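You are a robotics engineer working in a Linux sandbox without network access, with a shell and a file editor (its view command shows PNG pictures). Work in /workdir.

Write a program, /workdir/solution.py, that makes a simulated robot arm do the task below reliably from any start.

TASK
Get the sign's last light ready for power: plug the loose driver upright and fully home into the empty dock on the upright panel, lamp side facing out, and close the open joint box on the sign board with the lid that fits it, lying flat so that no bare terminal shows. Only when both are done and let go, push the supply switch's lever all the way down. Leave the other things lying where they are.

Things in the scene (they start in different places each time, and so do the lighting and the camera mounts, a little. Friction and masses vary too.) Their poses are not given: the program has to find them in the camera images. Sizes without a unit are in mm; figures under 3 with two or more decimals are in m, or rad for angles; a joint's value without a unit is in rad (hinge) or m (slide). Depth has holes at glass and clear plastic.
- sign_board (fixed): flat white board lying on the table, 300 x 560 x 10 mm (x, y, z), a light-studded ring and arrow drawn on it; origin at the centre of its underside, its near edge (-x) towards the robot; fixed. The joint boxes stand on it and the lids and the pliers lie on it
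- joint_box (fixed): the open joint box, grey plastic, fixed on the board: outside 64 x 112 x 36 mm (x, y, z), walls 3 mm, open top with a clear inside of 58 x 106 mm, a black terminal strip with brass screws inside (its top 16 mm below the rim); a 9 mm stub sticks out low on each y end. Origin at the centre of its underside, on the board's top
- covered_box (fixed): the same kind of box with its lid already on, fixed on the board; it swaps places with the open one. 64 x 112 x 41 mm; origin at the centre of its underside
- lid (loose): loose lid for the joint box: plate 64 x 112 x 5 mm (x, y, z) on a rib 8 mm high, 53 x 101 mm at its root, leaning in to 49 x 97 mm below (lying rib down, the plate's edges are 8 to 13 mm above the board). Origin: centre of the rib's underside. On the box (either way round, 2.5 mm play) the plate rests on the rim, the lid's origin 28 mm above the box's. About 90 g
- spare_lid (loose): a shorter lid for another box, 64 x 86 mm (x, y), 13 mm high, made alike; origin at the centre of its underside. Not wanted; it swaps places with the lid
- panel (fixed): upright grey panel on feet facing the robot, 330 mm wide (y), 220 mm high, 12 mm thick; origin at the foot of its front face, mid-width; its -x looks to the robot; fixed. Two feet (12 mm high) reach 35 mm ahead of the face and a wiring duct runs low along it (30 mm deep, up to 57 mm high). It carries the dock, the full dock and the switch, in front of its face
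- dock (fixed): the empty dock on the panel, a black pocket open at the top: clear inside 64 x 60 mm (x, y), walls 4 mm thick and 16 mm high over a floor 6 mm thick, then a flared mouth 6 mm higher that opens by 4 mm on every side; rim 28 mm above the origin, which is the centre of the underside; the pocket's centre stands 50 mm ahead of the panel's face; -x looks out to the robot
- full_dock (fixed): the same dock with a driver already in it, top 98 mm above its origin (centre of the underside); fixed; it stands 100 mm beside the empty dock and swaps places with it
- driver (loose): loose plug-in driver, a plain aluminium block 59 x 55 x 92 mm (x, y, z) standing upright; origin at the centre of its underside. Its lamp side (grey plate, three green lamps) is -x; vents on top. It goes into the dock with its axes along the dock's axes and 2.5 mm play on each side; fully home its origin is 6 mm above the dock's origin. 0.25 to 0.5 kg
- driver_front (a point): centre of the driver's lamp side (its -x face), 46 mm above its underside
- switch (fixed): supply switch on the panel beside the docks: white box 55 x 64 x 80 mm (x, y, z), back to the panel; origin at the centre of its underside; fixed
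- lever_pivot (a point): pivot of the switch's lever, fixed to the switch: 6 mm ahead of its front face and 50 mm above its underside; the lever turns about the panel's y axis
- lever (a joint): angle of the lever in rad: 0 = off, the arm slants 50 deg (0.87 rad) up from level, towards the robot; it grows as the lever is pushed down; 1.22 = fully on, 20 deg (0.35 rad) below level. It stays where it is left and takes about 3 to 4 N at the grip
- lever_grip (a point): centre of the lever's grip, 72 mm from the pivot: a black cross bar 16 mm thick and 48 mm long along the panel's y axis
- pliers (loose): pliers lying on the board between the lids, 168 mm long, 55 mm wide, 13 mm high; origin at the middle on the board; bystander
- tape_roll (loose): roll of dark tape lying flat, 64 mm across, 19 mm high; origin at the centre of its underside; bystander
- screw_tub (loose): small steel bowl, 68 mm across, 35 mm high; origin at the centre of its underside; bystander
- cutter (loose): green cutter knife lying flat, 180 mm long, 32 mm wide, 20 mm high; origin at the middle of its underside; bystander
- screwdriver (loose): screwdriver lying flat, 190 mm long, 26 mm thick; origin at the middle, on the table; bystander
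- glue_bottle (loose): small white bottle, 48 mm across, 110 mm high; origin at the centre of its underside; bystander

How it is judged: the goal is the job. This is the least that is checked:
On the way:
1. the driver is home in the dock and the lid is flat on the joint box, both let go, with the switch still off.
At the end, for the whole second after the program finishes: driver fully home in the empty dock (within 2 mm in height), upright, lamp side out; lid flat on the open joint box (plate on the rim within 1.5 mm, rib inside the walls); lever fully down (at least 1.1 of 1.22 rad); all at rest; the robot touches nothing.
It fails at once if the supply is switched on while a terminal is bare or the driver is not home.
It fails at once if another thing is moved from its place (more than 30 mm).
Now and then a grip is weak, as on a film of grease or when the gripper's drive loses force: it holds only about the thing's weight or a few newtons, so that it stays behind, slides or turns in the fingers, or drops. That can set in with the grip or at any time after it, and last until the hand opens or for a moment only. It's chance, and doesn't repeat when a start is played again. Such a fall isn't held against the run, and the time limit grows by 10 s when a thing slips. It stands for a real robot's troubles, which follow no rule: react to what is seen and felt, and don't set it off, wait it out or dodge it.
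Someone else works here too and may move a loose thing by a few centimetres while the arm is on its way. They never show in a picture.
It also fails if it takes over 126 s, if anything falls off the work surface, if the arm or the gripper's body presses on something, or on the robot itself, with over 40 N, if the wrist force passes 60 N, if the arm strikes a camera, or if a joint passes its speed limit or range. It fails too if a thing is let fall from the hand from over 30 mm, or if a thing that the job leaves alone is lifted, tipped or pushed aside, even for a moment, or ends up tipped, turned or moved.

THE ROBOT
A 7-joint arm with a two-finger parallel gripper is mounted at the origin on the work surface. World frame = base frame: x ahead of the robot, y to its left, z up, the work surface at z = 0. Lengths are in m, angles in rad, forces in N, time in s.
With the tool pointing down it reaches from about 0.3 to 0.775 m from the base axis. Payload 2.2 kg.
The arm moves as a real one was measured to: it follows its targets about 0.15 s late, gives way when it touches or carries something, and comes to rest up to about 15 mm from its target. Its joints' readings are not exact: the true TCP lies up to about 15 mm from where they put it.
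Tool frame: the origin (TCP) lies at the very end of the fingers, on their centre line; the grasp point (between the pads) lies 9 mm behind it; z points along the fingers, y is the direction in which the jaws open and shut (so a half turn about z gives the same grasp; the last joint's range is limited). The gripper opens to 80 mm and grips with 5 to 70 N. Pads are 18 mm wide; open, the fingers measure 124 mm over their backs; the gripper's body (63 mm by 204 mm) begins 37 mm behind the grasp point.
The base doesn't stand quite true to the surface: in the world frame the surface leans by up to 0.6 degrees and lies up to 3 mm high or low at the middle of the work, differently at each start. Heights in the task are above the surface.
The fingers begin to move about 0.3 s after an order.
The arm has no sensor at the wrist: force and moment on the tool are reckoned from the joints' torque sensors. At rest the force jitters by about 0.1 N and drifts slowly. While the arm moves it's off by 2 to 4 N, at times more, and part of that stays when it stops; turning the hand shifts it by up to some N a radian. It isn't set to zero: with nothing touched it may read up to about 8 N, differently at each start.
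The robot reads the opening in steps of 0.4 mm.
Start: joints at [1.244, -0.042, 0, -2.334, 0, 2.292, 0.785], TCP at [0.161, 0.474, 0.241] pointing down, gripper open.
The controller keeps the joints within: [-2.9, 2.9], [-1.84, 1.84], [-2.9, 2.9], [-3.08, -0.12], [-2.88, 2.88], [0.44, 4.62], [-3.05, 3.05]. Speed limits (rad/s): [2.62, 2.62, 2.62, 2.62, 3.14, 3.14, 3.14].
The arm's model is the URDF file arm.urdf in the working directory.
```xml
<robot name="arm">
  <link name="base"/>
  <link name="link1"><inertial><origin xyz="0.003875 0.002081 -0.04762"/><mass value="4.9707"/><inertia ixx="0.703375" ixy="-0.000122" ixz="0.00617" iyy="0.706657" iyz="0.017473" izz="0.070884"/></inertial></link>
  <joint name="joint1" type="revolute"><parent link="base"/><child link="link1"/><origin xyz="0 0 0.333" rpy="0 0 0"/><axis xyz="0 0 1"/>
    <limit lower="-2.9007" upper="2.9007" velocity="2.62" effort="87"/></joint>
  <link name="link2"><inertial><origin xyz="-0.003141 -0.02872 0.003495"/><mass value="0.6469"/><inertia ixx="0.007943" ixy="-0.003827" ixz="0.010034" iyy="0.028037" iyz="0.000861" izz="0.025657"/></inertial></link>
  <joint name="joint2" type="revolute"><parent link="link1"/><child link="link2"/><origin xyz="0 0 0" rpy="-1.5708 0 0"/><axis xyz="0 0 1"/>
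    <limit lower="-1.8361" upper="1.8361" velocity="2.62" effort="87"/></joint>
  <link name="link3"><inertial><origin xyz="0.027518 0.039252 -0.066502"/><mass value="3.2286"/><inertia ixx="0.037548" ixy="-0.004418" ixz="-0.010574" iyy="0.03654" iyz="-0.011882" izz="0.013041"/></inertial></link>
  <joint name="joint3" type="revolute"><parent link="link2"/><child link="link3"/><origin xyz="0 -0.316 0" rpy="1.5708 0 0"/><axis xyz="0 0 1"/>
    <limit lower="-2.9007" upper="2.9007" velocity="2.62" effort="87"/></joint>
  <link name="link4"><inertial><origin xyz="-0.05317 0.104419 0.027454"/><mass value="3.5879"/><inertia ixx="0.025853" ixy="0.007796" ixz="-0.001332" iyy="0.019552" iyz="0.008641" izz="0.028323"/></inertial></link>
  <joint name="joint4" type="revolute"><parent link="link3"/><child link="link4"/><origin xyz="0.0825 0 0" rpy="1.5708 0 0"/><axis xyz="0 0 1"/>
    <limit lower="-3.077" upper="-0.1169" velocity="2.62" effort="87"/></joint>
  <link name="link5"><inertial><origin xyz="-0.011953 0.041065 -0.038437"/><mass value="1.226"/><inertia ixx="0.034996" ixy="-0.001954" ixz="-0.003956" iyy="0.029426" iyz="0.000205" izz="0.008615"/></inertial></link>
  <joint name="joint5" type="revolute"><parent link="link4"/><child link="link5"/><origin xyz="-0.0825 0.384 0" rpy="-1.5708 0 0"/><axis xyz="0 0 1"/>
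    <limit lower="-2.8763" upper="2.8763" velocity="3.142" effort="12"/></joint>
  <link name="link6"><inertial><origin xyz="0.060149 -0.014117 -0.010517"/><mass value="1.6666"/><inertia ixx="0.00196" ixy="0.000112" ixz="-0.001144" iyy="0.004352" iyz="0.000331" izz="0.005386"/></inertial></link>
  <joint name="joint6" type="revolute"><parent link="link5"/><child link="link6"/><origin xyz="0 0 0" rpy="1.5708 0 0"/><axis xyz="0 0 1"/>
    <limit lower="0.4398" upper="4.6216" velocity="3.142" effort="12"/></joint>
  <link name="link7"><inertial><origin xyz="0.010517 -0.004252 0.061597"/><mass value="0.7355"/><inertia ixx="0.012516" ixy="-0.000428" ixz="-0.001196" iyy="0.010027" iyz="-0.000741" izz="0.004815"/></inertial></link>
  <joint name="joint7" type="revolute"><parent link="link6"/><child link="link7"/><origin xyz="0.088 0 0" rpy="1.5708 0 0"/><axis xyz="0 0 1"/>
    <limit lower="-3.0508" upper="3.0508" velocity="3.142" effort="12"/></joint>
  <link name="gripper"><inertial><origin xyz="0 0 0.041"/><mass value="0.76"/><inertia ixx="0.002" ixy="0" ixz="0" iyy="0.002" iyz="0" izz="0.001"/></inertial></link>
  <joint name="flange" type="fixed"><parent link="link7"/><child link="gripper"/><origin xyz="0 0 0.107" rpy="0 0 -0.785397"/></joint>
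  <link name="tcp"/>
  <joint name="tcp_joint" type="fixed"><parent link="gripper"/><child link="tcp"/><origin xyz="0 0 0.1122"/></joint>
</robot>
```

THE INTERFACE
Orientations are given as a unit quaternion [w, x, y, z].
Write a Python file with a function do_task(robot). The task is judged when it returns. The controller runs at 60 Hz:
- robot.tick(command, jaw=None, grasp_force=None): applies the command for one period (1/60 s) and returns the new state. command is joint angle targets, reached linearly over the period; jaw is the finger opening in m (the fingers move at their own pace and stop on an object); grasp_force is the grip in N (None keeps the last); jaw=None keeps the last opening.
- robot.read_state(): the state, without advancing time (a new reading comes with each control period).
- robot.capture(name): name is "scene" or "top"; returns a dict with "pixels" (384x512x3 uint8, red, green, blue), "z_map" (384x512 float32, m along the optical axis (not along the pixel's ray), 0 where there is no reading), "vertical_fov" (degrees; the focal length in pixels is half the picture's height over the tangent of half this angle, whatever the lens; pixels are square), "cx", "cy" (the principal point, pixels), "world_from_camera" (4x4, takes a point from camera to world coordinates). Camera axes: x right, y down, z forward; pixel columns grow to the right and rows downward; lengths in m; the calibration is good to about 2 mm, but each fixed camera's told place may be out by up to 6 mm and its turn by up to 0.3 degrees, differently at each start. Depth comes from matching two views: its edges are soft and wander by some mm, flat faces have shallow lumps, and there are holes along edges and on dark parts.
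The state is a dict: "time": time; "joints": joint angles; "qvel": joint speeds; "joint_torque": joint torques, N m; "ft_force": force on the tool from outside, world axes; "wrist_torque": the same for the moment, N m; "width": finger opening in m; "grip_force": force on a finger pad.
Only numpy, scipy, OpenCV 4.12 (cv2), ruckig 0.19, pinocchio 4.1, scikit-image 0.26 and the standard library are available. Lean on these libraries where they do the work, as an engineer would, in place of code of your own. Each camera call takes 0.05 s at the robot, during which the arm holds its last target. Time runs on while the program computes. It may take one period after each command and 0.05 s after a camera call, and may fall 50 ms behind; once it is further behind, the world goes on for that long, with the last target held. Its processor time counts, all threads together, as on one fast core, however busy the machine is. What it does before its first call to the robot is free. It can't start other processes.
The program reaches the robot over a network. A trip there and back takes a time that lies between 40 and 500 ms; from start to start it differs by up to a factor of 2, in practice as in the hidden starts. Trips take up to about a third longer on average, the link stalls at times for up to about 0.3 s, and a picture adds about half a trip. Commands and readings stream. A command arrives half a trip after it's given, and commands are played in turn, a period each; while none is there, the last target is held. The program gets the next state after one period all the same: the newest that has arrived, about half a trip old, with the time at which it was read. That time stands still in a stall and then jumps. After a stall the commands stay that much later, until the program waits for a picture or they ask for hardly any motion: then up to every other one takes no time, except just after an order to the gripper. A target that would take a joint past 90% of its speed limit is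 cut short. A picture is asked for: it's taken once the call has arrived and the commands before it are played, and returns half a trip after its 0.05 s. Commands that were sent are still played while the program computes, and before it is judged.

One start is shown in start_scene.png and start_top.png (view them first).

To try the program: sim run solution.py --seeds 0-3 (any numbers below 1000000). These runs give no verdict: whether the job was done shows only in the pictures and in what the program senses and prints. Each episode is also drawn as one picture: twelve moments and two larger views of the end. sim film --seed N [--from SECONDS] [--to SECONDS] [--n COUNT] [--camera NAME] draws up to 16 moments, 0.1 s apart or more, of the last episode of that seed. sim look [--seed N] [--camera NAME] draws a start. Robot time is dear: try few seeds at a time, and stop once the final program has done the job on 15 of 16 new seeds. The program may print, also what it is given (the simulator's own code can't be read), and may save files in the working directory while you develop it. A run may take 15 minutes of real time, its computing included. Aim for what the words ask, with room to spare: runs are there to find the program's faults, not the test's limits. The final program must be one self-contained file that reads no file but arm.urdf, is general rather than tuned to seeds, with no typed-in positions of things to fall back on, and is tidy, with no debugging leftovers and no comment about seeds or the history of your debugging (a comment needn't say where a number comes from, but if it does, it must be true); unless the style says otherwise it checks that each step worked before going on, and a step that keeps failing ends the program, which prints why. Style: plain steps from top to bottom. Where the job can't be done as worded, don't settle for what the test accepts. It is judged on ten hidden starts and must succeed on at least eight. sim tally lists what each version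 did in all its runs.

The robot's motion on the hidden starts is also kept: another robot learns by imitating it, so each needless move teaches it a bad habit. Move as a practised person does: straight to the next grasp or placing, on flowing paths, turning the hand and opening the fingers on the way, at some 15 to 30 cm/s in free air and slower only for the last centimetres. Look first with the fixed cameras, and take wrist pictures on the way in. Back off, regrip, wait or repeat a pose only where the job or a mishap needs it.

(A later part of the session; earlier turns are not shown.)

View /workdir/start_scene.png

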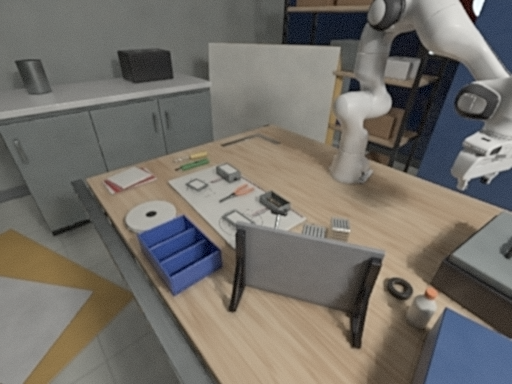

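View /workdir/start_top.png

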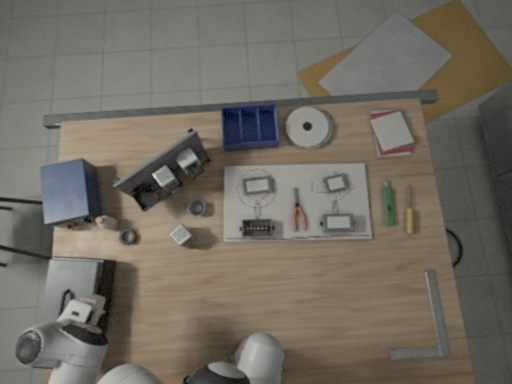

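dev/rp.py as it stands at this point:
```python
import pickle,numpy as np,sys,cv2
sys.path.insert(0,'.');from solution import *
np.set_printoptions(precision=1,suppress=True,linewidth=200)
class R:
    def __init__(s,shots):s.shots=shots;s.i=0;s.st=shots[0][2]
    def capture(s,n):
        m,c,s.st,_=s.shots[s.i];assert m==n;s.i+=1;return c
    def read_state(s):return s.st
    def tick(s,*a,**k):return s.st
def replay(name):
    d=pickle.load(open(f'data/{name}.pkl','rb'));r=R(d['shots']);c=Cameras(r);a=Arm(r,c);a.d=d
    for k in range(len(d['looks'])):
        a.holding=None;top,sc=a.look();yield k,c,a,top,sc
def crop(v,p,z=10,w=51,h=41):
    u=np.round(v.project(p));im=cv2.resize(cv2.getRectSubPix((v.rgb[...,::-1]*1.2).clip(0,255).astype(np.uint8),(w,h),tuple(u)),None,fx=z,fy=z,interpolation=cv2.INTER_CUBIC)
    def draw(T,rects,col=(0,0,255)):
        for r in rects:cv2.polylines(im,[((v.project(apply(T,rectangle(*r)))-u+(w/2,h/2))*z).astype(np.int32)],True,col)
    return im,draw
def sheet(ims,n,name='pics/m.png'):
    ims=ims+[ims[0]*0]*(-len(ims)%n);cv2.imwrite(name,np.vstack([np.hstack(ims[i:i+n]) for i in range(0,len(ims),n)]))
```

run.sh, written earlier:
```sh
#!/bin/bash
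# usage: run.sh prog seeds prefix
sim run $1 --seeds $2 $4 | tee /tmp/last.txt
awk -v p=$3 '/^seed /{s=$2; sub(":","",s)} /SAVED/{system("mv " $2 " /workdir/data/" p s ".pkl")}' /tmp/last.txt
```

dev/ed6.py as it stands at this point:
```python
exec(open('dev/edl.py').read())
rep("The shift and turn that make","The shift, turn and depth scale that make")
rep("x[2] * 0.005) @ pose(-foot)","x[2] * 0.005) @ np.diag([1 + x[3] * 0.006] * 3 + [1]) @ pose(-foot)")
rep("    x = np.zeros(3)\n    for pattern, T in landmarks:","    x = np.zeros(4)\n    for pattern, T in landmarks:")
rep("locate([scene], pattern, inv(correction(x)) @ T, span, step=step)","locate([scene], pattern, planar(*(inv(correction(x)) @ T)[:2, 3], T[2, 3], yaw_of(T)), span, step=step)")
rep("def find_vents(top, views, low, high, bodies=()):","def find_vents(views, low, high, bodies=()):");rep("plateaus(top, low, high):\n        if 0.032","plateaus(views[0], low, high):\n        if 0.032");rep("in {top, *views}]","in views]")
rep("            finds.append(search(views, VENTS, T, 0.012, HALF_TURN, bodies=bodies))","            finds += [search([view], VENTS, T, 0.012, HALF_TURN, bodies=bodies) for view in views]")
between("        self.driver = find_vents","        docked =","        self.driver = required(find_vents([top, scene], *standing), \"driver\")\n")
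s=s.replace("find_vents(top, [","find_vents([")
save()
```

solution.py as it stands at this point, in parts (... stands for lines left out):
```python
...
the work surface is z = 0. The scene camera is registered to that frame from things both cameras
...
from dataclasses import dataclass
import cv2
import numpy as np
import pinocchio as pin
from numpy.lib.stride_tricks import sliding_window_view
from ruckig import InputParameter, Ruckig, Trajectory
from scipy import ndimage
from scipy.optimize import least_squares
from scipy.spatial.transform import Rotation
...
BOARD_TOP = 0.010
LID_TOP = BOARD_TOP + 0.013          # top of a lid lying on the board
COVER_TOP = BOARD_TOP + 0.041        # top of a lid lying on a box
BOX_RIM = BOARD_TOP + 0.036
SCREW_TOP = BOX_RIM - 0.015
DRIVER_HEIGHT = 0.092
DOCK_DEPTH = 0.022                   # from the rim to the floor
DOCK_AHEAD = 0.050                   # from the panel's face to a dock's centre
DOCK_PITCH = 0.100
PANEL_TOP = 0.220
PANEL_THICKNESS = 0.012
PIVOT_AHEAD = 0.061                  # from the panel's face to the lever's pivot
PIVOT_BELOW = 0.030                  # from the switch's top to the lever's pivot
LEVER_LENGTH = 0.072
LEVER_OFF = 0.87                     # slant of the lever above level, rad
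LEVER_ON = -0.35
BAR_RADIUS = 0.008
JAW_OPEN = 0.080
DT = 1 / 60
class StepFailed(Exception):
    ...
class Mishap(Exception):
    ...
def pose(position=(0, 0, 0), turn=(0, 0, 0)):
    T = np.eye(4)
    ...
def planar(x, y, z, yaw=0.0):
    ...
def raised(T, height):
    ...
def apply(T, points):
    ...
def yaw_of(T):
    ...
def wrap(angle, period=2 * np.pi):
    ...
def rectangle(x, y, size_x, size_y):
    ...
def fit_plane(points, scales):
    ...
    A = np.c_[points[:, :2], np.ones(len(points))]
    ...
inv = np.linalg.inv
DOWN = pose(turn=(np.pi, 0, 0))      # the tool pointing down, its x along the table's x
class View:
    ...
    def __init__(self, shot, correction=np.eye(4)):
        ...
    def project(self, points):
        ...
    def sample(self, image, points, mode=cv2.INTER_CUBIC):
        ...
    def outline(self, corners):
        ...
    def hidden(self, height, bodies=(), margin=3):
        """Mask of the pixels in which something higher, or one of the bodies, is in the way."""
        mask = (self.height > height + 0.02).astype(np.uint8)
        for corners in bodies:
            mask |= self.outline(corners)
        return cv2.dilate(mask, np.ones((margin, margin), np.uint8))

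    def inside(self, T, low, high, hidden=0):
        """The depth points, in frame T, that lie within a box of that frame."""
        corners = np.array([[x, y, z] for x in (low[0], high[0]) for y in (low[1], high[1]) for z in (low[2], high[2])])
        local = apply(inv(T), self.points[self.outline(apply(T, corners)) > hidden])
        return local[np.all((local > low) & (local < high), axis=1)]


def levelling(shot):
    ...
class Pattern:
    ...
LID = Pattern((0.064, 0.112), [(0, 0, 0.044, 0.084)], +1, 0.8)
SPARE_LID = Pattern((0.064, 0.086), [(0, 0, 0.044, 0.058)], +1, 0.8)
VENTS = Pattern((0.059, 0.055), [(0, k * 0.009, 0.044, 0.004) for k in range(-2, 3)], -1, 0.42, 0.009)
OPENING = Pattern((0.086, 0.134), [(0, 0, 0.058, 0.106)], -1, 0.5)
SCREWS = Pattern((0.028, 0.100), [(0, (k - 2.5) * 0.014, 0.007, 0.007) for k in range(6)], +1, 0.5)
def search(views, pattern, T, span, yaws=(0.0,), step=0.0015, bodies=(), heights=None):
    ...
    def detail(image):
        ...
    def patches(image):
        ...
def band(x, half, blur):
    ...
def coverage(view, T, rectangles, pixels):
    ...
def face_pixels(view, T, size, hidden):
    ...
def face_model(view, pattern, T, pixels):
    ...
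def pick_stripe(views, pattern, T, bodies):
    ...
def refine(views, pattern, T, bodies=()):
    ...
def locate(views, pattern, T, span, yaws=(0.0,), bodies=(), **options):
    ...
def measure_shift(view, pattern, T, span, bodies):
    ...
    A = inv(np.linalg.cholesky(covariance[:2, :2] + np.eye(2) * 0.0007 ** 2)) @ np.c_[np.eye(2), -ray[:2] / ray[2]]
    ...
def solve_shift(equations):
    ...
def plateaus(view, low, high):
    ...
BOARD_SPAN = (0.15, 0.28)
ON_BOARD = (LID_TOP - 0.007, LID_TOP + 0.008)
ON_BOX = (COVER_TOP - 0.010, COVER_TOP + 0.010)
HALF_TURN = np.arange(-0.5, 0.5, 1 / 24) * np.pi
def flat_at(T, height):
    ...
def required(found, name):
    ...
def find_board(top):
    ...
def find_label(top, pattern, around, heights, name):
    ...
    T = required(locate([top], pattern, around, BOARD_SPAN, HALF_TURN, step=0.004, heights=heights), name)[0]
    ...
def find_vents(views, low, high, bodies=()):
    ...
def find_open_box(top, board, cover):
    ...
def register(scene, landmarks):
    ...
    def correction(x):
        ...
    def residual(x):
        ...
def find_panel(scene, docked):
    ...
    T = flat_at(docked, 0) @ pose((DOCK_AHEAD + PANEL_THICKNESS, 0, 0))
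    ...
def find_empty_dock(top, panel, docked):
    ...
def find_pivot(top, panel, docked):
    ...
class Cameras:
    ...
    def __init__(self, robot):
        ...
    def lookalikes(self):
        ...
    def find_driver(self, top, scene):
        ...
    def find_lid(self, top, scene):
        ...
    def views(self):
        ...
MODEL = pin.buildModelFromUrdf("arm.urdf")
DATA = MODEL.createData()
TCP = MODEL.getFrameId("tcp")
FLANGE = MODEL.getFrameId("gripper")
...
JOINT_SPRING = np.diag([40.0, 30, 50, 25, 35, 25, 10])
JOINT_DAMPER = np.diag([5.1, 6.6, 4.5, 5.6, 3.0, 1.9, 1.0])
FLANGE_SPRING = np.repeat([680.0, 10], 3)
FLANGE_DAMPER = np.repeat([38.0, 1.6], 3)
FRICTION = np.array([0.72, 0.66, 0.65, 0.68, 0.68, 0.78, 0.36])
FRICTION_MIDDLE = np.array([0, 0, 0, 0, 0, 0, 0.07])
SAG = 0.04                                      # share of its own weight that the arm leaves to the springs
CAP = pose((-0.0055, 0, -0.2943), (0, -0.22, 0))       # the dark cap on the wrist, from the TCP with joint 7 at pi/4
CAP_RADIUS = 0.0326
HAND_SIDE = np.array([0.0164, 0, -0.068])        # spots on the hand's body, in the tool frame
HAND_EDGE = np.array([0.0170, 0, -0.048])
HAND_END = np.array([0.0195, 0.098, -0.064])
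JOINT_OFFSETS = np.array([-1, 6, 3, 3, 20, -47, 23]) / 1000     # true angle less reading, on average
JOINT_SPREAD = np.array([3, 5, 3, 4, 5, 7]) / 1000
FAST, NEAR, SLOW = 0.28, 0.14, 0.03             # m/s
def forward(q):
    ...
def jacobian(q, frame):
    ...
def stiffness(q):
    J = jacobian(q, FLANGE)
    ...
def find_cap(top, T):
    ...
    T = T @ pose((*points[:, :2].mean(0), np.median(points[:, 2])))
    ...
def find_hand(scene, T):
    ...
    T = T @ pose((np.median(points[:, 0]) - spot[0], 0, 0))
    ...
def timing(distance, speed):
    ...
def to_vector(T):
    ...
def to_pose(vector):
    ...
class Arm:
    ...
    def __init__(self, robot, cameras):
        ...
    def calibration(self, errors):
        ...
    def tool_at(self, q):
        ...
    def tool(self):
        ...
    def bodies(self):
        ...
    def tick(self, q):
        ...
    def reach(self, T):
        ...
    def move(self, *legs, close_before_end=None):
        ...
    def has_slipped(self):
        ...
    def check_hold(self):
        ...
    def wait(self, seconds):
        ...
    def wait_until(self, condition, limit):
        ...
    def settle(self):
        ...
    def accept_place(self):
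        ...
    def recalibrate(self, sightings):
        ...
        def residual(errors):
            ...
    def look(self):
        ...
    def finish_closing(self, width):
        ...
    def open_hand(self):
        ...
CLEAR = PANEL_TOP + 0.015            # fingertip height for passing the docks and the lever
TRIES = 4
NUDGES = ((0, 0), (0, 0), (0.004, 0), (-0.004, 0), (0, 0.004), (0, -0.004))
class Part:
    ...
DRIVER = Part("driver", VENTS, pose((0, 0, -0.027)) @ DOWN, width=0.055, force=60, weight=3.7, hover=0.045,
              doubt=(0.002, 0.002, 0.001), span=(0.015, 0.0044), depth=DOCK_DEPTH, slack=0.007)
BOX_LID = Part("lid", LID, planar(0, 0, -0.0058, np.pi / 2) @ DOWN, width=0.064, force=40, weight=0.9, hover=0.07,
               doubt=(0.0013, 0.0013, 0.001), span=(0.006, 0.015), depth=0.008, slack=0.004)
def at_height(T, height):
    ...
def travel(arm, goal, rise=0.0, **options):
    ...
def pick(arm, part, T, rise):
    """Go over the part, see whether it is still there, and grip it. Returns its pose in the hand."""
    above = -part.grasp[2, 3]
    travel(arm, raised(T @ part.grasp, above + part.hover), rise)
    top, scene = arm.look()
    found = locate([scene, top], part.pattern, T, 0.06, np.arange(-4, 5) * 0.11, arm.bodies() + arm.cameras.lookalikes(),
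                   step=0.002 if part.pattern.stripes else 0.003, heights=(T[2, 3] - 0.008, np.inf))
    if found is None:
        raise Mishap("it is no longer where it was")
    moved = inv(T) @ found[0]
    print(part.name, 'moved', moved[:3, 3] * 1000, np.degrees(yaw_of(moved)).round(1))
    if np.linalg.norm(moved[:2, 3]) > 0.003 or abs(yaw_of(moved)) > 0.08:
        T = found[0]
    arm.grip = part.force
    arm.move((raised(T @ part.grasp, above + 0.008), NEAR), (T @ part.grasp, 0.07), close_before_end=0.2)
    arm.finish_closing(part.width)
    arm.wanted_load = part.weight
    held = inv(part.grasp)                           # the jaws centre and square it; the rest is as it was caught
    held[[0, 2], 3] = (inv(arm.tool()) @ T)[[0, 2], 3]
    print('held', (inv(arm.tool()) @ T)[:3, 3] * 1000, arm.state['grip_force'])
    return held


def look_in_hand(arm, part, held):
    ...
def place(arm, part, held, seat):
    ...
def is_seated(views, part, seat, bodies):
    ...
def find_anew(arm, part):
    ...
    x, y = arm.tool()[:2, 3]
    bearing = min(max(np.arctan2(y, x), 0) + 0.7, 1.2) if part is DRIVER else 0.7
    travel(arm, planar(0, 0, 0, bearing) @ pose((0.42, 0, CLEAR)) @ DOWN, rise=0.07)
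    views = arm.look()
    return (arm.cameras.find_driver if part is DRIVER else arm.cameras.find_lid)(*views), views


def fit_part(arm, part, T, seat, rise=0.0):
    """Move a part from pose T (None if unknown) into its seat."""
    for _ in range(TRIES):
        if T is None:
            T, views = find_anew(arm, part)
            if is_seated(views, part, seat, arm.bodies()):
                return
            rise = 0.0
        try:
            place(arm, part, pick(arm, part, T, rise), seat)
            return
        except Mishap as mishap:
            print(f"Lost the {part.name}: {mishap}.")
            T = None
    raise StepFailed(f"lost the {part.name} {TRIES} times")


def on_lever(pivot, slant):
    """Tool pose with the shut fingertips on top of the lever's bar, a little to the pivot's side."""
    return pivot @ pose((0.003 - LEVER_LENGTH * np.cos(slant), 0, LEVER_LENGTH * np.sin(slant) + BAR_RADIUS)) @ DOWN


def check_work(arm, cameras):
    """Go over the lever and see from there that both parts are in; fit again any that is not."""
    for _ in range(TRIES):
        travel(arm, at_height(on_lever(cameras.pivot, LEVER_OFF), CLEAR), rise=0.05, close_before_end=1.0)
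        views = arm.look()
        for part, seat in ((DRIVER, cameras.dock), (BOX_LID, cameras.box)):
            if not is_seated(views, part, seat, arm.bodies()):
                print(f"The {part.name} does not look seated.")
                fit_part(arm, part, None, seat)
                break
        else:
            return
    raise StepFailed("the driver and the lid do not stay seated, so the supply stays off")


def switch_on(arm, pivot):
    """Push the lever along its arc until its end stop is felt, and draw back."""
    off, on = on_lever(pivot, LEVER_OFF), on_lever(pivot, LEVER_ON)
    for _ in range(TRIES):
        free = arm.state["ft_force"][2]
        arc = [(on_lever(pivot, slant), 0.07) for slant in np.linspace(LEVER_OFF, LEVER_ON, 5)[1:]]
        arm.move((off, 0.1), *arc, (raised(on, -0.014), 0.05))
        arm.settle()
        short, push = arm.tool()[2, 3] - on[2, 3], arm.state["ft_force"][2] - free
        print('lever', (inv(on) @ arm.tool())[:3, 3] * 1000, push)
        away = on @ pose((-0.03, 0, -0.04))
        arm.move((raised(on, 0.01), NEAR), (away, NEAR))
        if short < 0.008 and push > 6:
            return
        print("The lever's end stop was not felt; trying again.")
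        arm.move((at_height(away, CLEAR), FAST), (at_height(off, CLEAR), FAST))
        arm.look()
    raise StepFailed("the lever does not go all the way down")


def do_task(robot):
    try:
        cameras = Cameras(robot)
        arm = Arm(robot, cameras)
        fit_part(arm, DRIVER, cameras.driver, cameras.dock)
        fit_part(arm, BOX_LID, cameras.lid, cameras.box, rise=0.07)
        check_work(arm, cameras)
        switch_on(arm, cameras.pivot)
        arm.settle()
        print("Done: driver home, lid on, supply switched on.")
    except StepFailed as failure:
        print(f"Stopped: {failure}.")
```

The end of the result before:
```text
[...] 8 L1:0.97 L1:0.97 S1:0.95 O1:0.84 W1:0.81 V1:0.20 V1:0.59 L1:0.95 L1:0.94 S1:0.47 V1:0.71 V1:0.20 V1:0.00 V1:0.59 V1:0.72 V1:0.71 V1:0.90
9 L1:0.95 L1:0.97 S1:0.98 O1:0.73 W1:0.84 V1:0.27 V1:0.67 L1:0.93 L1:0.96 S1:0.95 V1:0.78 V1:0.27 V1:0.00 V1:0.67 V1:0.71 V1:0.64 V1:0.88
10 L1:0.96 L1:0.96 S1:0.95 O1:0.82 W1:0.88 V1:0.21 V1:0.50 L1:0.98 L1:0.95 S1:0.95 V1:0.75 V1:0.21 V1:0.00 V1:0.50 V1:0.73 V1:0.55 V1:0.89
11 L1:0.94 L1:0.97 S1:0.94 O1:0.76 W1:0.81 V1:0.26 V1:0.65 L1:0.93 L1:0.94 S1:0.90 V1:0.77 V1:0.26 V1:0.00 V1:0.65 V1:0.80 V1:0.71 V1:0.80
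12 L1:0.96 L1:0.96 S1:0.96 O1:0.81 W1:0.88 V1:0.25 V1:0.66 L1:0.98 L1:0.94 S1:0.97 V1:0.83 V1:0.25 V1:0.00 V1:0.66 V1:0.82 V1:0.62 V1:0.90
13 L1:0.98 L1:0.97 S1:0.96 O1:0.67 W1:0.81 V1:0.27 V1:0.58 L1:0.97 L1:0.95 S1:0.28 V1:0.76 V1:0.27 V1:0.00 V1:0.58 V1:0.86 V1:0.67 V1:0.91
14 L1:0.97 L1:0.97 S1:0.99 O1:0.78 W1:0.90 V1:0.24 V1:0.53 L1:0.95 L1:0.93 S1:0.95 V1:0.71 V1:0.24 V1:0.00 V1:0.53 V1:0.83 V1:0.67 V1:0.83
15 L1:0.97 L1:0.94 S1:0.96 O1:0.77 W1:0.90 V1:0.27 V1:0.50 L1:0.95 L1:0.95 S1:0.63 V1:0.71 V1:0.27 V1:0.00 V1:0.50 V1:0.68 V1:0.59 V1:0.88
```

```bash
cd /workdir && cat > dev/ed8.py <<'E'
exec(open('dev/edl.py').read())
rep('''def do_task(robot):
    try:
        cameras = Cameras(robot)
''','''def survey(robot):
    """Find the things with the fixed cameras, in fresh pictures if one of them does not show."""
    for _ in range(TRIES - 1):
        try:
            return Cameras(robot)
        except StepFailed as failure:
            print(f"Looking again: {failure}.")
    return Cameras(robot)


def do_task(robot):
    try:
        cameras = survey(robot)
''')
save()
E
python dev/ed8.py; echo '{"width":0.064,"at":[15,70]}' > dev/fault.json; dev/run.sh dev/fault.py 28-30 f
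```

```text
seed 28: ran (53.62 s, 0.54 s of it while the program computed)
  peaks (forces smoothed over 0.04 s; joint_speed as a share of its limit): {'wrist_N': 20.78, 'joint_speed': 0.42}
  printed:
       look t=4.1 track [-0.1  0.3  0.3] cal [-3.3  5.7  7. ] 4 [ -0.2   2.8   3.9   4.2  21.1 -45.8  23. ]
    driver moved [1.1 0.  0. ] 0.1
    held [ -0.2  -0.  -26.4] 59.88523006439209
       look t=9.2 track [ 0.8  0.3 -0.4] cal [-0.1  0.6 -1.5] 4 [  0.8   5.8   4.4   2.5  20.9 -43.3  23. ]
    in hand [-0.4 -0.2  0. ] 0.1 [-1.4 -0.3 -0.4]
    placed [-1.1 -0.   0.5]
       look t=15.5 track [-0.4  0.1  1.3] cal [ 0.1 -0.1  0.6] 4 [  1.    4.9   4.3   1.7  20.  -43.8  23. ]
    lid moved [ 1.5 -0.3  0. ] -1.1
    held [ 0.3  0.5 -5.7] 39.99887824058533
    FAULT at 17
    Lost the lid: it slipped out of the hand.
       look t=24.3 track [-0.2  0.7 -0.8] cal [0.1 0.5 0.2] 4 [  1.2   5.    3.3   1.8  21.8 -43.2  23. ]
       look t=27.6 track [ 0.2 -0.2  0.7] cal [-0.1 -0.2  0.2] 4 [  1.3   4.5   2.9   1.3  20.9 -43.7  23. ]
    Lost the lid: it is no longer where it was.
       look t=31.3 track [ 0.5  0.9 -0.7] cal [-0.   0.2  0.1] 4 [  1.6   4.4   2.5   1.3  21.8 -43.3  23. ]
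       look t=34.8 track [-0.6 -0.2  0.8] cal [-0.1 -0.1  0.1] 4 [  1.7   4.1   2.2   1.1  21.  -43.7  23. ]
    lid moved [2.9 0.3 0. ] -0.9
    held [ 0.5  0.9 -4.5] 40.00122791156173
       look t=40.1 track [-1.1  0.1 -0.7] cal [ 0.2  0.6 -0.5] 4 [  1.7   4.3   2.6  -0.1  18.9 -43.7  23. ]
    in hand [-0.7  0.7 -0.4] 1.5 [-1.8  0.9 -0.8]
    placed [ 0.1  0.1 -0.9]
       look t=46.6 track [-0.2  0.   0.3] cal [-0.1 -0.  -0. ] 4 [  1.8   3.9   2.5   0.1  18.9 -44.2  23. ]
    driver seated 1 [ 2.5 -1.   0.5]
    lid seated 2 [0.7 0.1 0. ]
    lever [-5.  -0.4 -2.8] 16.67994262832609
    Done: driver home, lid on, supply switched on.
    SAVED /workdir/data/g_1799219620362048379.pkl
seed 29: ran (42.95 s, 0.86 s of it while the program computed)
  peaks (forces smoothed over 0.04 s; joint_speed as a share of its limit): {'wrist_N': 21.22, 'joint_speed': 0.4}
  printed:
       look t=3.4 track [-0.1  0.2  0.3] cal [-0.2  0.6 -1.4] 4 [ -0.8   7.    3.1   2.7  18.9 -48.1  23. ]
    driver moved [-0.9  0.4  0. ] -0.7
    held [  0.1   0.1 -26.6] 59.99523639678955
       look t=7.9 track [1.1 0.1 0.9] cal [ 0.3  0.2 -0.8] 4 [ -0.8   8.6   3.3   2.1  18.7 -45.4  23. ]
    in hand [ 1.7 -0.1 -0.7] 1.8 [ 2.1 -0.1 -1.2]
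    placed [0.7 0.1 0.8]
       look t=14.6 track [-1.   0.4  0.5] cal [ 0.9  1.7 -0.3] 4 [ -0.1   6.6   3.8  -1.3  18.7 -45.9  23. ]
    lid moved [-0.3  0.4  0. ] -0.1
    held [-0.5  0.5 -5. ] 40.00077188014984
    FAULT at 54
       look t=18.6 track [ 0.3 -0.4  0.8] cal [ 0.7 -1.4  0.3] 4 [  0.6   8.    3.6   1.8  19.  -46.4  23. ]
    Lost the lid: it slipped out of the hand.
       look t=23.5 track [ 0.3  0.9 -1. ] cal [-0.   0.2  0.1] 4 [  0.8   8.    3.3   1.9  20.1 -46.3  23. ]
    lid seated 2 [15.6 -0.2  3.8]
       look t=27.1 track [-0.8  0.2  0.4] cal [-0.  -0.4  0.2] 4 [  1.1   8.9   3.1   2.7  19.7 -46.5  23. ]
    lid moved [-2.   0.2 -0. ] -2.9
    held [ 0.2  1.  -2.7] 40.05803090522022
       look t=30.6 track [-0.2 -0.2 -0.7] cal [ 0.   0.2 -0. ] 4 [  1.1   8.9   3.3   2.5  19.7 -47.   23. ]
    in hand [-1.5  1.2 -0.3] 3.7 [-3.2  0.8 -1. ]
    placed [-0.7  0.5 -1.9]
       look t=36.5 track [-0.1  0.3  0.2] cal [-0.  -0.3  0. ] 4 [  0.9   8.4   3.3   2.3  18.9 -47.3  23. ]
    driver seated 1 [ 0.5 -0.3  0.8]
    lid seated 2 [ 0.6  0.4 -0.6]
    lever [-4.5  0.4 -3.3] 18.156137406695326
    Done: driver home, lid on, supply switched on.
    SAVED /workdir/data/g_1799219609385720558.pkl
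seed 30: ran (39.29 s, 0.88 s of it while the program computed)
  peaks (forces smoothed over 0.04 s; joint_speed as a share of its limit): {'wrist_N': 20.14, 'joint_speed': 0.47}
  printed:
       look t=3.3 track [-0.1  0.1  0.2] cal [-4.9 -0.6 -6.2] 4 [ -0.8   8.5   3.3   1.4  20.8 -47.2  23. ]
    driver moved [-0.9 -0.2  0. ] -0.3
    held [  0.   -0.  -26.5] 59.80402708053589
       look t=7.7 track [ 0.9  0.4 -0.8] cal [ 0.5  0.2 -0.9] 4 [  0.3  10.5   3.4  -0.3  18.3 -44.4  23. ]
    in hand [-0.8  0.2  0.3] 0.3 [-0.8  0.3  0.6]
    placed [-1.  -0.3  0. ]
       look t=13.4 track [-0.6  0.   1.4] cal [ 0.9 -0.8  0.6] 4 [  0.4  11.7   4.1   2.3  19.1 -44.5  23. ]
    lid moved [ 0.1 -1.3  0. ] -0.2
    held [ 0.1  0.5 -5.9] 39.9990713596344
    FAULT at 37
       look t=17.4 track [ 0.1 -0.1 -0.2] cal [ 0.7 -0.4 -0.1] 4 [  1.   12.6   4.4   4.1  19.9 -44.5  23. ]
    Lost the lid: it slipped out of the hand.
       look t=21.1 track [-0.3  0.2 -0.6] cal [-0.1  0.2 -0.3] 4 [  1.   11.5   4.7   4.2  21.1 -44.8  23. ]
       look t=23.9 track [ 0.5 -0.5  0.3] cal [ 0.   0.1 -0.1] 4 [  0.9  11.7   4.9   4.4  21.7 -44.6  23. ]
    lid moved [ 0.2 -0.3  0. ] -0.7
    held [ 0.1 -0.  -4.1] 39.99539494514465
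       look t=27.8 track [-0.9  0.2  0.5] cal [ 0.  -0.2 -0. ] 4 [  1.   12.    4.7   4.8  21.9 -44.5  23. ]
    in hand [ 0.1 -0.2 -0.2] 0.3 [-0.8 -1.3 -1.1]
    placed [-0.1 -0.1  0.4]
       look t=32.8 track [0.4 0.1 0. ] cal [-0.2  0.1  0.3] 4 [  1.   10.9   4.6   5.1  22.4 -45.9  23. ]
    driver seated 1 [ 0.5 -0.9  0.6]
    lid seated 2 [-0.3  0.9  0.8]
    lever [-4.7 -0.1 -1.5] 14.171617637525454
    Done: driver home, lid on, supply switched on.
    SAVED /workdir/data/g_1799219600570229322.pkl
seed 28 drawn, picture: /workdir/pics/film_62_28.png
seed 29 drawn, picture: /workdir/pics/film_62_29.png
seed 30 drawn, picture: /workdir/pics/film_62_30.png
3 run
```

```bash
cd /workdir && export OMP_NUM_THREADS=1 OPENBLAS_NUM_THREADS=1; cat > dev/t17.py <<'E'
import sys;sys.path.insert(0,'dev');from rp import *;import solution as S
ims=[]
for k,c,a,top,sc in replay(sys.argv[1]):
    if k==3:
        T=c.find_lid(top,sc);print(T[:3,3]*1000,np.degrees(Rotation.from_matrix(T[:3,:3]).as_euler('xyz')),c.lid[:3,3]*1000)
    if k==5:
        T2=c.find_lid(top,sc);print(T2[:3,3]*1000,np.degrees(Rotation.from_matrix(T2[:3,:3]).as_euler('xyz')))
    if k in(3,4,5,6):
        for v in(top,sc):
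            im,dr=crop(v,T[:3,3],5,101,81);dr(T,[(0,0,.064,.112)]);ims.append(im)
    if k==4:
        for vs in([sc,top],[sc],[top]):print(search(vs,LID,T,.06,np.arange(-4,5)*.11,.003,a.bodies()+c.lookalikes(),(T[2,3]-.008,np.inf)))
sheet(ims,4)
E
python dev/t17.py f28
```

View /workdir/pics/m.png

```text
[617.8 -19.   23. ] [  0.    0.  -16.1] [612.7 -13.5  23. ]
(0.773095428943634, array([[ 1. ,  0.3,  0. ,  0.6],
       [-0.3,  1. ,  0. , -0. ],
       [ 0. ,  0. ,  1. ,  0. ],
       [ 0. ,  0. ,  0. ,  1. ]]))
(0.773095428943634, array([[ 1. ,  0.3,  0. ,  0.6],
       [-0.3,  1. ,  0. , -0. ],
       [ 0. ,  0. ,  1. ,  0. ],
       [ 0. ,  0. ,  0. ,  1. ]]))
(0.4315723180770874, array([[ 0.9,  0.5,  0. ,  0.7],
       [-0.5,  0.9,  0. ,  0. ],
       [ 0. ,  0. ,  1. ,  0. ],
       [ 0. ,  0. ,  0. ,  1. ]]))
[617.7 -19.   23. ] [  0.    0.  -16.4]
```

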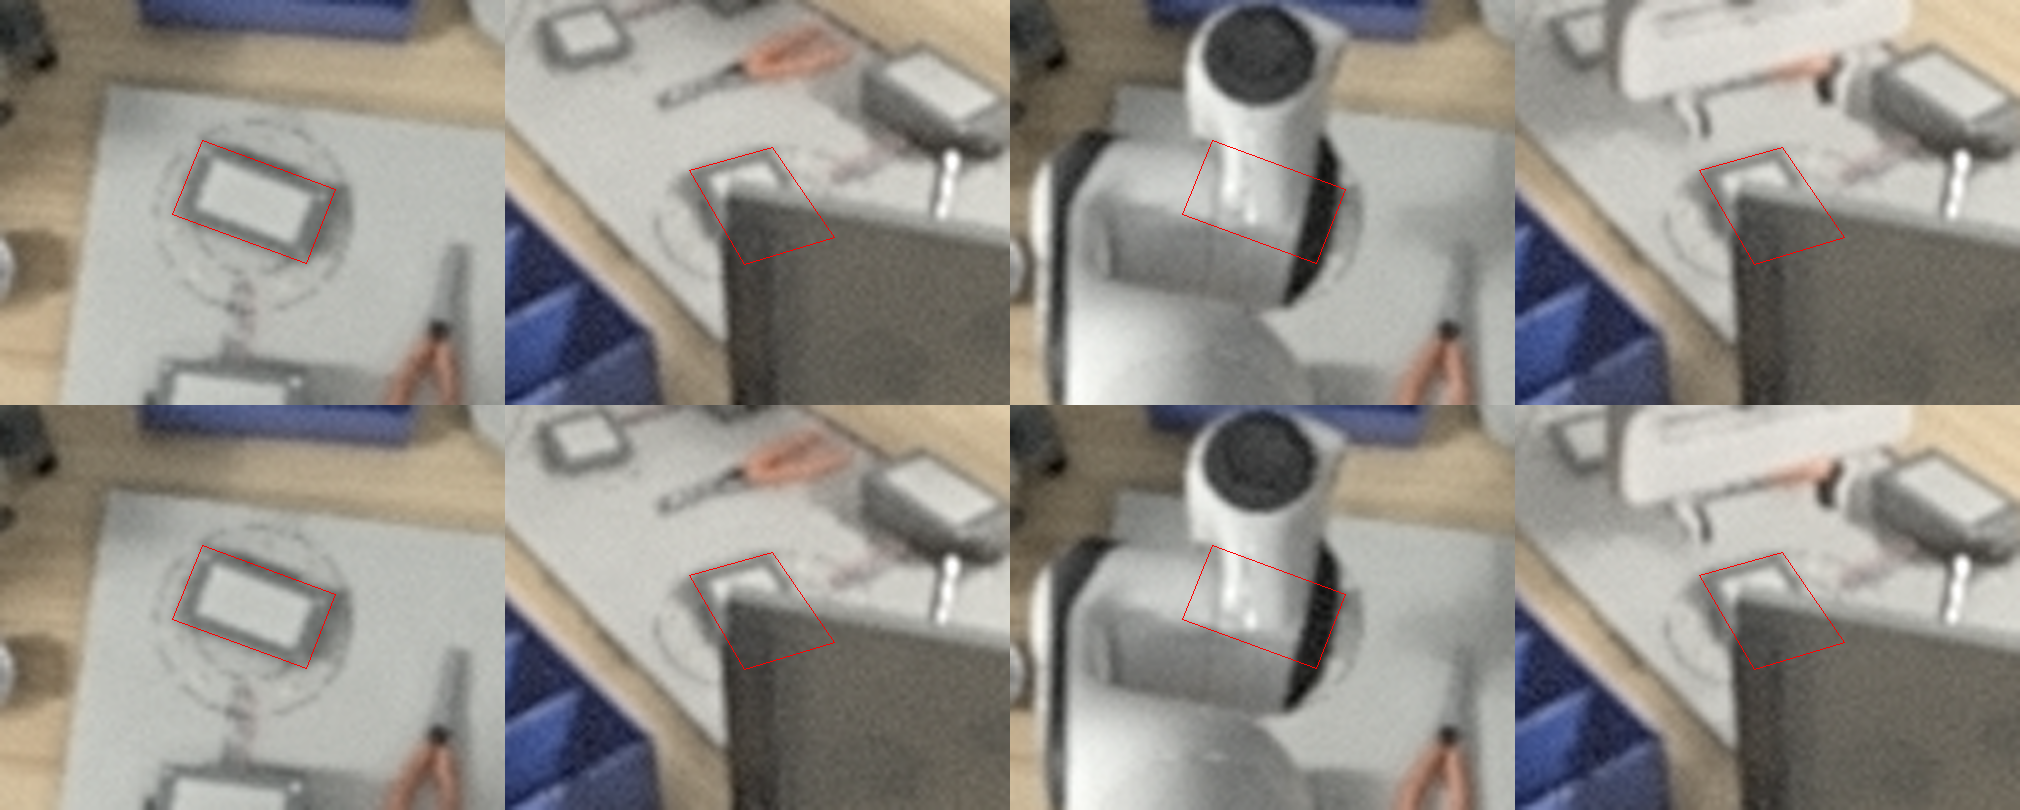

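```bash
cd /workdir && export OMP_NUM_THREADS=1 OPENBLAS_NUM_THREADS=1; cat > dev/t18.py <<'E'
import sys;sys.path.insert(0,'dev');from rp import *;import solution as S
def sight(view,pattern,T,bodies):
    face = view.outline(apply(T, rectangle(0, 0, *pattern.size)))
    return 1 - view.hidden(T[2, 3], bodies)[face > 0].mean()
for n in sys.argv[1:]:
  out=[n]
  try:
   for k,c,a,top,sc in replay(n):
    if k in(0,2):
        part,T=(DRIVER,c.driver) if k==0 else (BOX_LID,c.lid)
        if np.linalg.norm((a.tool()-T)[:2,3])>.02:continue
        b=a.bodies()+c.lookalikes();kw=dict(step=0.002 if part.pattern.stripes else 0.003, heights=(T[2, 3] - 0.008, np.inf))
        s=search([sc,top],part.pattern,T,.06,np.arange(-4,5)*.11,bodies=b,**kw)[0]
        f=locate([sc,top],part.pattern,T,.06,np.arange(-4,5)*.11,b,**kw)
        out+=['|',T[:2,3]*1000,'%.2f %.2f s%.2f'%(sight(sc,part.pattern,T,b),sight(top,part.pattern,T,b),s)]
        if f:out+=[(inv(T)@f[0])[:2,3]*1000,np.sqrt(np.diag(f[1]))*(1000,1000,57)]
    if k==2:break
  except Exception as e:out+=[e]
  print(*out)
E
python dev/t18.py $(for i in $(seq 1 24); do echo r$i; done) f25 f26 f27 f28 f29 f30
```

```text
r1 | [414.8 223.9] 1.00 0.00 s0.67 [-0.2  0.6] [1.9 0.3 1.5] | [589.6 -20.4] 0.39 0.00 s0.96 [ 0.9 -0.1] [0.9 0.6 1.5]
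r2 | [440.4 242.6] 1.00 0.00 s0.64 [ 14.  -12.5] [1.4 0.3 1.3] | [ 601.3 -346. ] 1.00 0.00 s0.94 [-0.1  0.4] [0.5 0.6 0.8]
r3 | [424.5 274.5] 1.00 0.01 s0.80 [-0.  25.3] [1.3 0.2 1. ] | [597.8 -33.8] 0.47 0.00 s0.93 [-0.6 -0.2] [0.8 0.6 1.5]
r4 | [396.3 236.4] 1.00 0.00 s0.68 [0.2 0.2] [1.3 0.3 1.4] | [ 606.9 -315. ] 1.00 0.00 s0.95 [0.5 0.2] [0.5 0.5 0.7]
r5 | [400.8 221.3] 1.00 0.00 s0.84 [-2.1  0.1] [1.3 0.2 1.1] | [611.2 -18.4] 0.33 0.00 s0.97 [-0.3 -0.8] [1.  0.6 1.6]
r6 | [390.5 281.7] 1.00 0.05 s0.75 [-0.5 -0.1] [1.2 0.2 1.1] | [ 612.5 -327.3] 1.00 0.00 s0.95 [0.5 0.1] [0.3 0.7 0.6]
r7 | [413.8 279.5] 1.00 0.01 s0.83 [0.  0.1] [1.3 0.2 1. ] | [ 598.8 -329. ] 1.00 0.00 s0.95 [-0.4  0.4] [0.6 0.6 0.8]
r8 | [442.3 195. ] 0.77 0.02 s0.67 [14.2  8.9] [2.4 0.6 2.5] | [ 593.8 -309.4] 1.00 0.00 s0.95 [0.1 0.7] [0.4 0.6 0.6]
r9 | [436.1 196.1] 1.00 0.00 s0.66 [-23.4   0.7] [1.7 0.3 1.5] | [ 629.  -314.6] 1.00 0.00 s0.96 [ 0.3 -0.3] [0.3 0.5 0.5]
r10 | [408.4 200.9] 1.00 0.00 s0.70 [-0.4  0.3] [1.5 0.3 1.3] | [ 610.3 -329. ] 1.00 0.00 s0.95 [0.2 0.5] [0.3 0.6 0.5]
r11 | [401.7 237.8] 1.00 0.01 s0.79 [-1.4  0.2] [1.3 0.2 1. ] | [ 573.3 -355.5] 1.00 0.00 s0.94 [0.1 0.8] [0.4 0.7 0.7]
r12 | [399.7 276.7] 1.00 0.00 s0.78 [-0.8  0. ] [2.  0.3 1.6] | [ 585.4 -326.6] 1.00 0.00 s0.95 [-0.   0.4] [0.5 0.8 0.7]
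r13 | [428.8 241.3] 1.00 0.00 s0.73 [-27.6 -17.6] [1.7 0.3 1.5] | [ 610.2 -310.6] 1.00 0.00 s0.96 [-0.2  0. ] [0.4 0.6 0.6]
r14 | [394.5 282.2] 0.93 0.00 s0.82 [-0.9 -0.1] [1.7 0.3 1.3] | [603.   -8.7] 0.34 0.00 s0.96 [-0.4 -0.8] [0.6 0.6 1.1]
r15 | [435.4 198.5] 1.00 0.00 s0.60 [-0.5 -0.2] [1.3 0.3 1.2] | [ 608.1 -351.7] 1.00 0.00 s0.96 [ 0.5 -0.3] [0.4 0.7 0.6]
r16 | [421.6 251.2] 0.99 0.00 s0.67 [20.1 -4.1] [1.  0.3 1.1] | [ 601.4 -321.1] 1.00 0.00 s0.96 [0.3 0.2] [0.5 0.7 0.7]
r17 | [391.1 296.4] 1.00 0.00 s0.74 [1.1 0.1] [1.3 0.2 1. ] | [ 613.9 -323.8] 1.00 0.00 s0.96 [0.1 0.1] [0.4 0.6 0.6]
r18 | [401.5 234.1] 1.00 0.07 s0.78 [34.6  0.1] [1.7 0.3 1.3] | [ 607.8 -309.4] 1.00 0.00 s0.96 [-0.3  0.1] [0.4 0.6 0.6]
r19 | [418.2 253.9] 1.00 0.00 s0.66 [0.7 0.7] [1.2 0.3 1.3] | [610.3 -11.2] 0.35 0.00 s0.96 [ 0.4 -1.7] [1.2 1.  2.1]
r20 | [428.8 191.8] 1.00 0.03 s0.67 [-12.4  23.5] [1.8 0.4 1.6] | [ 587.1 -365.2] 1.00 0.00 s0.94 [0.  0.3] [0.5 0.6 0.7]
r21 | [442.5 273.3] 0.95 0.02 s0.67 [ 1.7 -0.3] [1.8 0.3 1.4] | [613.2  -7.1] 0.43 0.00 s0.94 [-0.2 -0.7] [0.8 0.8 1.5]
r22 | [438.2 267.2] 1.00 0.03 s0.61 [-1.5 -0.2] [1.9 0.4 1.7] | [586.9 -46.5] 0.72 0.00 s0.98 [ 0.7 -0.4] [0.3 0.4 0.5]
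r23 | [439.3 233.9] 1.00 0.00 s0.70 [26.7  4.7] [0.9 0.2 0.8] | [ 596.2 -349.4] 1.00 0.00 s0.95 [0.3 0.4] [0.4 0.6 0.6]
r24 | [394.9 285.4] 1.00 0.00 s0.64 [-32.7  -9.5] [2.  0.4 1.7] | [ 583.2 -315.7] 1.00 0.00 s0.95 [-0.3  0.2] [0.3 0.6 0.5]
f25 | [421.7 251.1] 1.00 0.08 s0.75 [ 0.4 -0. ] [1.7 0.3 1.4]
f26 | [388.2 277.1] 1.00 0.00 s0.90 [-2.2  0.1] [1.4 0.3 1.2]
f27 | [415.1 254.3] 0.95 0.00 s0.63 [-13.5  28.6] [1.5 0.3 1.2]
f28 | [417.9 253. ] 0.92 0.08 s0.73 [1.1 0. ] [1.4 0.2 1.1] | [612.7 -13.5] 0.26 0.01 s0.88 [ 1.5 -0.3] [1.1 0.7 1.9]
f29 | [401.6 293.6] 1.00 0.01 s0.79 [-0.9  0.4] [1.8 0.3 1.5] | [ 598.6 -329.7] 1.00 0.00 s0.94 [-0.3  0.4] [0.5 0.5 0.7]
f30 | [415.7 261.6] 1.00 0.00 s0.80 [-0.9 -0.2] [1.2 0.2 1.1] | [598.8 -33.8] 0.53 0.00 s0.97 [ 0.1 -1.3] [0.5 0.6 0.9]
```

```bash
cd /workdir && cat > dev/ed9.py <<'E'
exec(open('dev/edl.py').read())
rep('''    def inside(self, T, low, high, hidden=0):''','''    def shows(self, T, size, bodies):
        """Whether at least half of a face at T is in plain sight."""
        face = self.outline(apply(T, rectangle(0, 0, *size)))
        return np.sum(face > self.hidden(T[2, 3], bodies)) > face.sum() / 2

    def inside(self, T, low, high, hidden=0):''')
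between("    found = locate([scene, top], part.pattern, T, 0.06","    arm.grip = part.force",'''    bodies = arm.bodies() + arm.cameras.lookalikes()
    found = locate([scene, top], part.pattern, T, 0.06, np.arange(-4, 5) * 0.11, bodies,
                   step=0.002 if part.pattern.stripes else 0.003, heights=(T[2, 3] - 0.008, np.inf))
    if found is not None:
        moved = inv(T) @ found[0]
        print(part.name, 'moved', moved[:3, 3] * 1000, np.degrees(yaw_of(moved)).round(1))
        if np.linalg.norm(moved[:2, 3]) > 0.003 or abs(yaw_of(moved)) > 0.08:
            T = found[0]
    elif scene.shows(T, part.pattern.size, bodies):  # behind the panel it can't be seen, and the grip has to tell
        raise Mishap("it is no longer where it was")
''')
between("def check_work","def switch_on",'''def check_work(arm, cameras):
    """Go over the lever and see from there that both parts are in; look closer at one in doubt, and refit it."""
    in_doubt = [(DRIVER, cameras.dock), (BOX_LID, cameras.box)]
    for _ in range(TRIES):
        travel(arm, at_height(on_lever(cameras.pivot, LEVER_OFF), CLEAR), rise=0.05, close_before_end=1.0)
        views = arm.look()
        in_doubt = [(part, seat) for part, seat in in_doubt if not is_seated(views, part, seat, arm.bodies())]
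        if not in_doubt:
            return
        part, seat = in_doubt[0]
        print(f"The {part.name} does not look seated.")
        T, views = find_anew(arm, part)
        if is_seated(views, part, seat, arm.bodies()):
            del in_doubt[0]
        else:
            fit_part(arm, part, T, seat)
    raise StepFailed("the driver and the lid do not stay seated, so the supply stays off")


''')
between("def fit_part","def on_lever",'''def fit_part(arm, part, T, seat, rise=0.0):
    """Move a part from pose T into its seat, finding it anew whenever it is lost."""
    for _ in range(TRIES):
        try:
            place(arm, part, pick(arm, part, T, rise), seat)
            return
        except Mishap as mishap:
            print(f"Lost the {part.name}: {mishap}.")
        T, views = find_anew(arm, part)
        if is_seated(views, part, seat, arm.bodies()):
            return
        rise = 0.0
    raise StepFailed(f"lost the {part.name} {TRIES} times")


''')
save()
E
python dev/ed9.py; echo '{"off":{"driver":0.009,"lid":0.007}}' > dev/fault.json; dev/run.sh dev/fault.py 31-33 f | grep -v 'look t'
```

```text
seed 31: ran (56.93 s, 1.11 s of it while the program computed)
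  peaks (forces smoothed over 0.04 s; joint_speed as a share of its limit): {'wrist_N': 24.87, 'joint_speed': 0.43}; upsets: ['driver was moved 18 mm at 2.7 s']
  printed:
    driver moved [ 0.5 18.2  0. ] 1.8
    held [  0.1   0.1 -26.6] 59.840394258499146
    in hand [ 2.3 -0.  -1. ] 3.3 [ 2.5  0.2 -1.9]
    OFFSET [ 0. -9.]
    placed [-1.1 -0.1 23.8]
    The driver stops 24 mm short of its seat; trying again.
    in hand [ 0.1 -0.1 -0.2] 0.1 [-0.6 -0.  -0.8]
    placed [-1.1 -0.2 23.2]
    The driver stops 23 mm short of its seat; trying again.
    in hand [ 0.6  0.3 -0.1] 0.2 [ 1.3  0.3 -0. ]
    placed [ 3.4  0.1 23.1]
    The driver stops 23 mm short of its seat; trying again.
    in hand [-0.3 -0.4  0. ] 0.1 [-0.9 -0.4 -0.3]
    placed [-6.   0.  23.1]
    The driver stops 23 mm short of its seat; trying again.
    in hand [ 0.1  0.3 -0. ] 0.0 [-0.1  0.3 -0.2]
    placed [ 0.4  4.1 23. ]
    The driver stops 23 mm short of its seat; trying again.
    in hand [ 0.1  0.2 -0.2] 0.1 [-0.6  0.3 -0.7]
    placed [ 0.5 -6.1  1.1]
    lid moved [0.3 0.5 0. ] -1.2
    held [-0.1  1.  -4.8] 39.997782739810646
    in hand [-0.2  0.2 -0.4] 0.5 [-1.4 -1.3 -1.4]
    OFFSET [7. 0.]
    placed [-0.1 -0.2  7.4]
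    The lid stops 7 mm short of its seat; trying again.
    in hand [-3.2  0.1  1.1] 15.7 [-9.9 -5.9 -2.6]
    placed [1.5 0.4 1.5]
    driver seated 2 [-0.9  1.6  0.1]
    lid seated 2 [-1.6 -0.9  0. ]
    lever [-3.8  0.1  3.6] 11.758562929354476
    Done: driver home, lid on, supply switched on.
    SAVED /workdir/data/g_1799219797811594055.pkl
seed 32: ran (55.18 s, 1.16 s of it while the program computed)
  peaks (forces smoothed over 0.04 s; joint_speed as a share of its limit): {'wrist_N': 22.16, 'joint_speed': 0.44}
  printed:
    driver moved [ 2.1 -0.   0. ] -2.9
    held [  0.2   0.2 -26.4] 59.70841705799103
    in hand [ 1.2 -0.1 -0.7] 1.8 [ 0.9 -0.3 -2.1]
    OFFSET [0. 9.]
    placed [-0.4 -0.3 22.9]
    The driver stops 23 mm short of its seat; trying again.
    in hand [ 1.  -0.4 -0.6] 1.8 [ 3.3 -0.7 -1.6]
    placed [-0.5  0.3 22.2]
    The driver stops 22 mm short of its seat; trying again.
    in hand [ 0.5 -0.4 -0.3] 0.6 [ 1.3 -0.5 -1.1]
    placed [ 4.5  0.  21.7]
    The driver stops 22 mm short of its seat; trying again.
    in hand [ 1.  -0.1 -0.4] 2.0 [ 7.4 -0.2 -0.7]
    placed [-5.3  0.3 21.4]
    The driver stops 21 mm short of its seat; trying again.
    in hand [-1.8  0.5  0.5] 2.7 [-5.8  0.5 -0.1]
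    placed [1.  7.  0.1]
    lid moved [-0.   0.2  0. ] -0.8
    held [-0.2  0.7 -5. ] 39.99952208250761
    in hand [-0.1 -1.7  0.7] 4.4 [-2.7 -5.1 -1.5]
    OFFSET [7. 0.]
    placed [-0.5 -0.4  6.6]
    The lid stops 7 mm short of its seat; trying again.
    in hand [-4.1  1.1  1.6] 21.1 [-9.4 -0.9 -0.6]
    placed [ 2.1  0.1 -0.8]
    driver seated 1 [ 0.9 -1.6 -0.3]
    lid seated 2 [ 2.6  0.7 -0.4]
    lever [-4.7  0.2 -2.4] 15.596825674885299
    Done: driver home, lid on, supply switched on.
    SAVED /workdir/data/g_1799219788356780695.pkl
seed 33: ran (58.73 s, 1.12 s of it while the program computed)
  peaks (forces smoothed over 0.04 s; joint_speed as a share of its limit): {'wrist_N': 20.86, 'joint_speed': 0.45}; upsets: ['driver was moved 18 mm at 2.0 s']
  printed:
    driver moved [18. -5.  0.] 0.4
    held [  0.2   0.4 -26.4] 59.990190267562866
    Lost the driver: it slipped out of the hand.
    driver moved [2.2 0.  0. ] -0.1
    held [  0.6  -0.6 -26. ] 59.99847114086151
    in hand [-1.9  0.6  0.4] 2.1 [-4.7  0.8 -0.5]
    OFFSET [9. 0.]
    placed [ 0.1 -0.4 23.2]
    The driver stops 23 mm short of its seat; trying again.
    in hand [-4.3  0.4  1. ] 10.6 [-10.4   0.5  -0.6]
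    placed [ 0.5 -0.   2.5]
    lid moved [-0.5  0.4  0. ] 0.3
    held [-0.5  0.7 -4.8] 39.999909941107035
    in hand [-0.7  0.7 -0.2] 1.3 [-1.   2.3  0. ]
    OFFSET [0. 7.]
    placed [-0.3  1.7  3.6]
    driver seated 2 [-0.5 -0.2 -0.1]
    lid seated 2 [ 0.8 -7.8  3.2]
    The lid does not look seated.
    lid seated 2 [ 0.8 -8.1  3.2]
    lid moved [-2.3 -2.5  0. ] -1.5
    held [ 0.1  0.5 -4.1] 39.989937527279835
    in hand [-0.9  0.3  0.8] 2.8 [0.1 4.  2.7]
    placed [ 1.9 -0.8  1.9]
    lid seated 2 [ 2.2  0.8 -0.6]
    lever [-4.1 -0.1 -1.5] 14.240715750592944
    Done: driver home, lid on, supply switched on.
    SAVED /workdir/data/g_1799219809863539590.pkl
seed 31 drawn, picture: /workdir/pics/film_65_31.png
seed 32 drawn, picture: /workdir/pics/film_65_32.png
seed 33 drawn, picture: /workdir/pics/film_65_33.png
3 run
```

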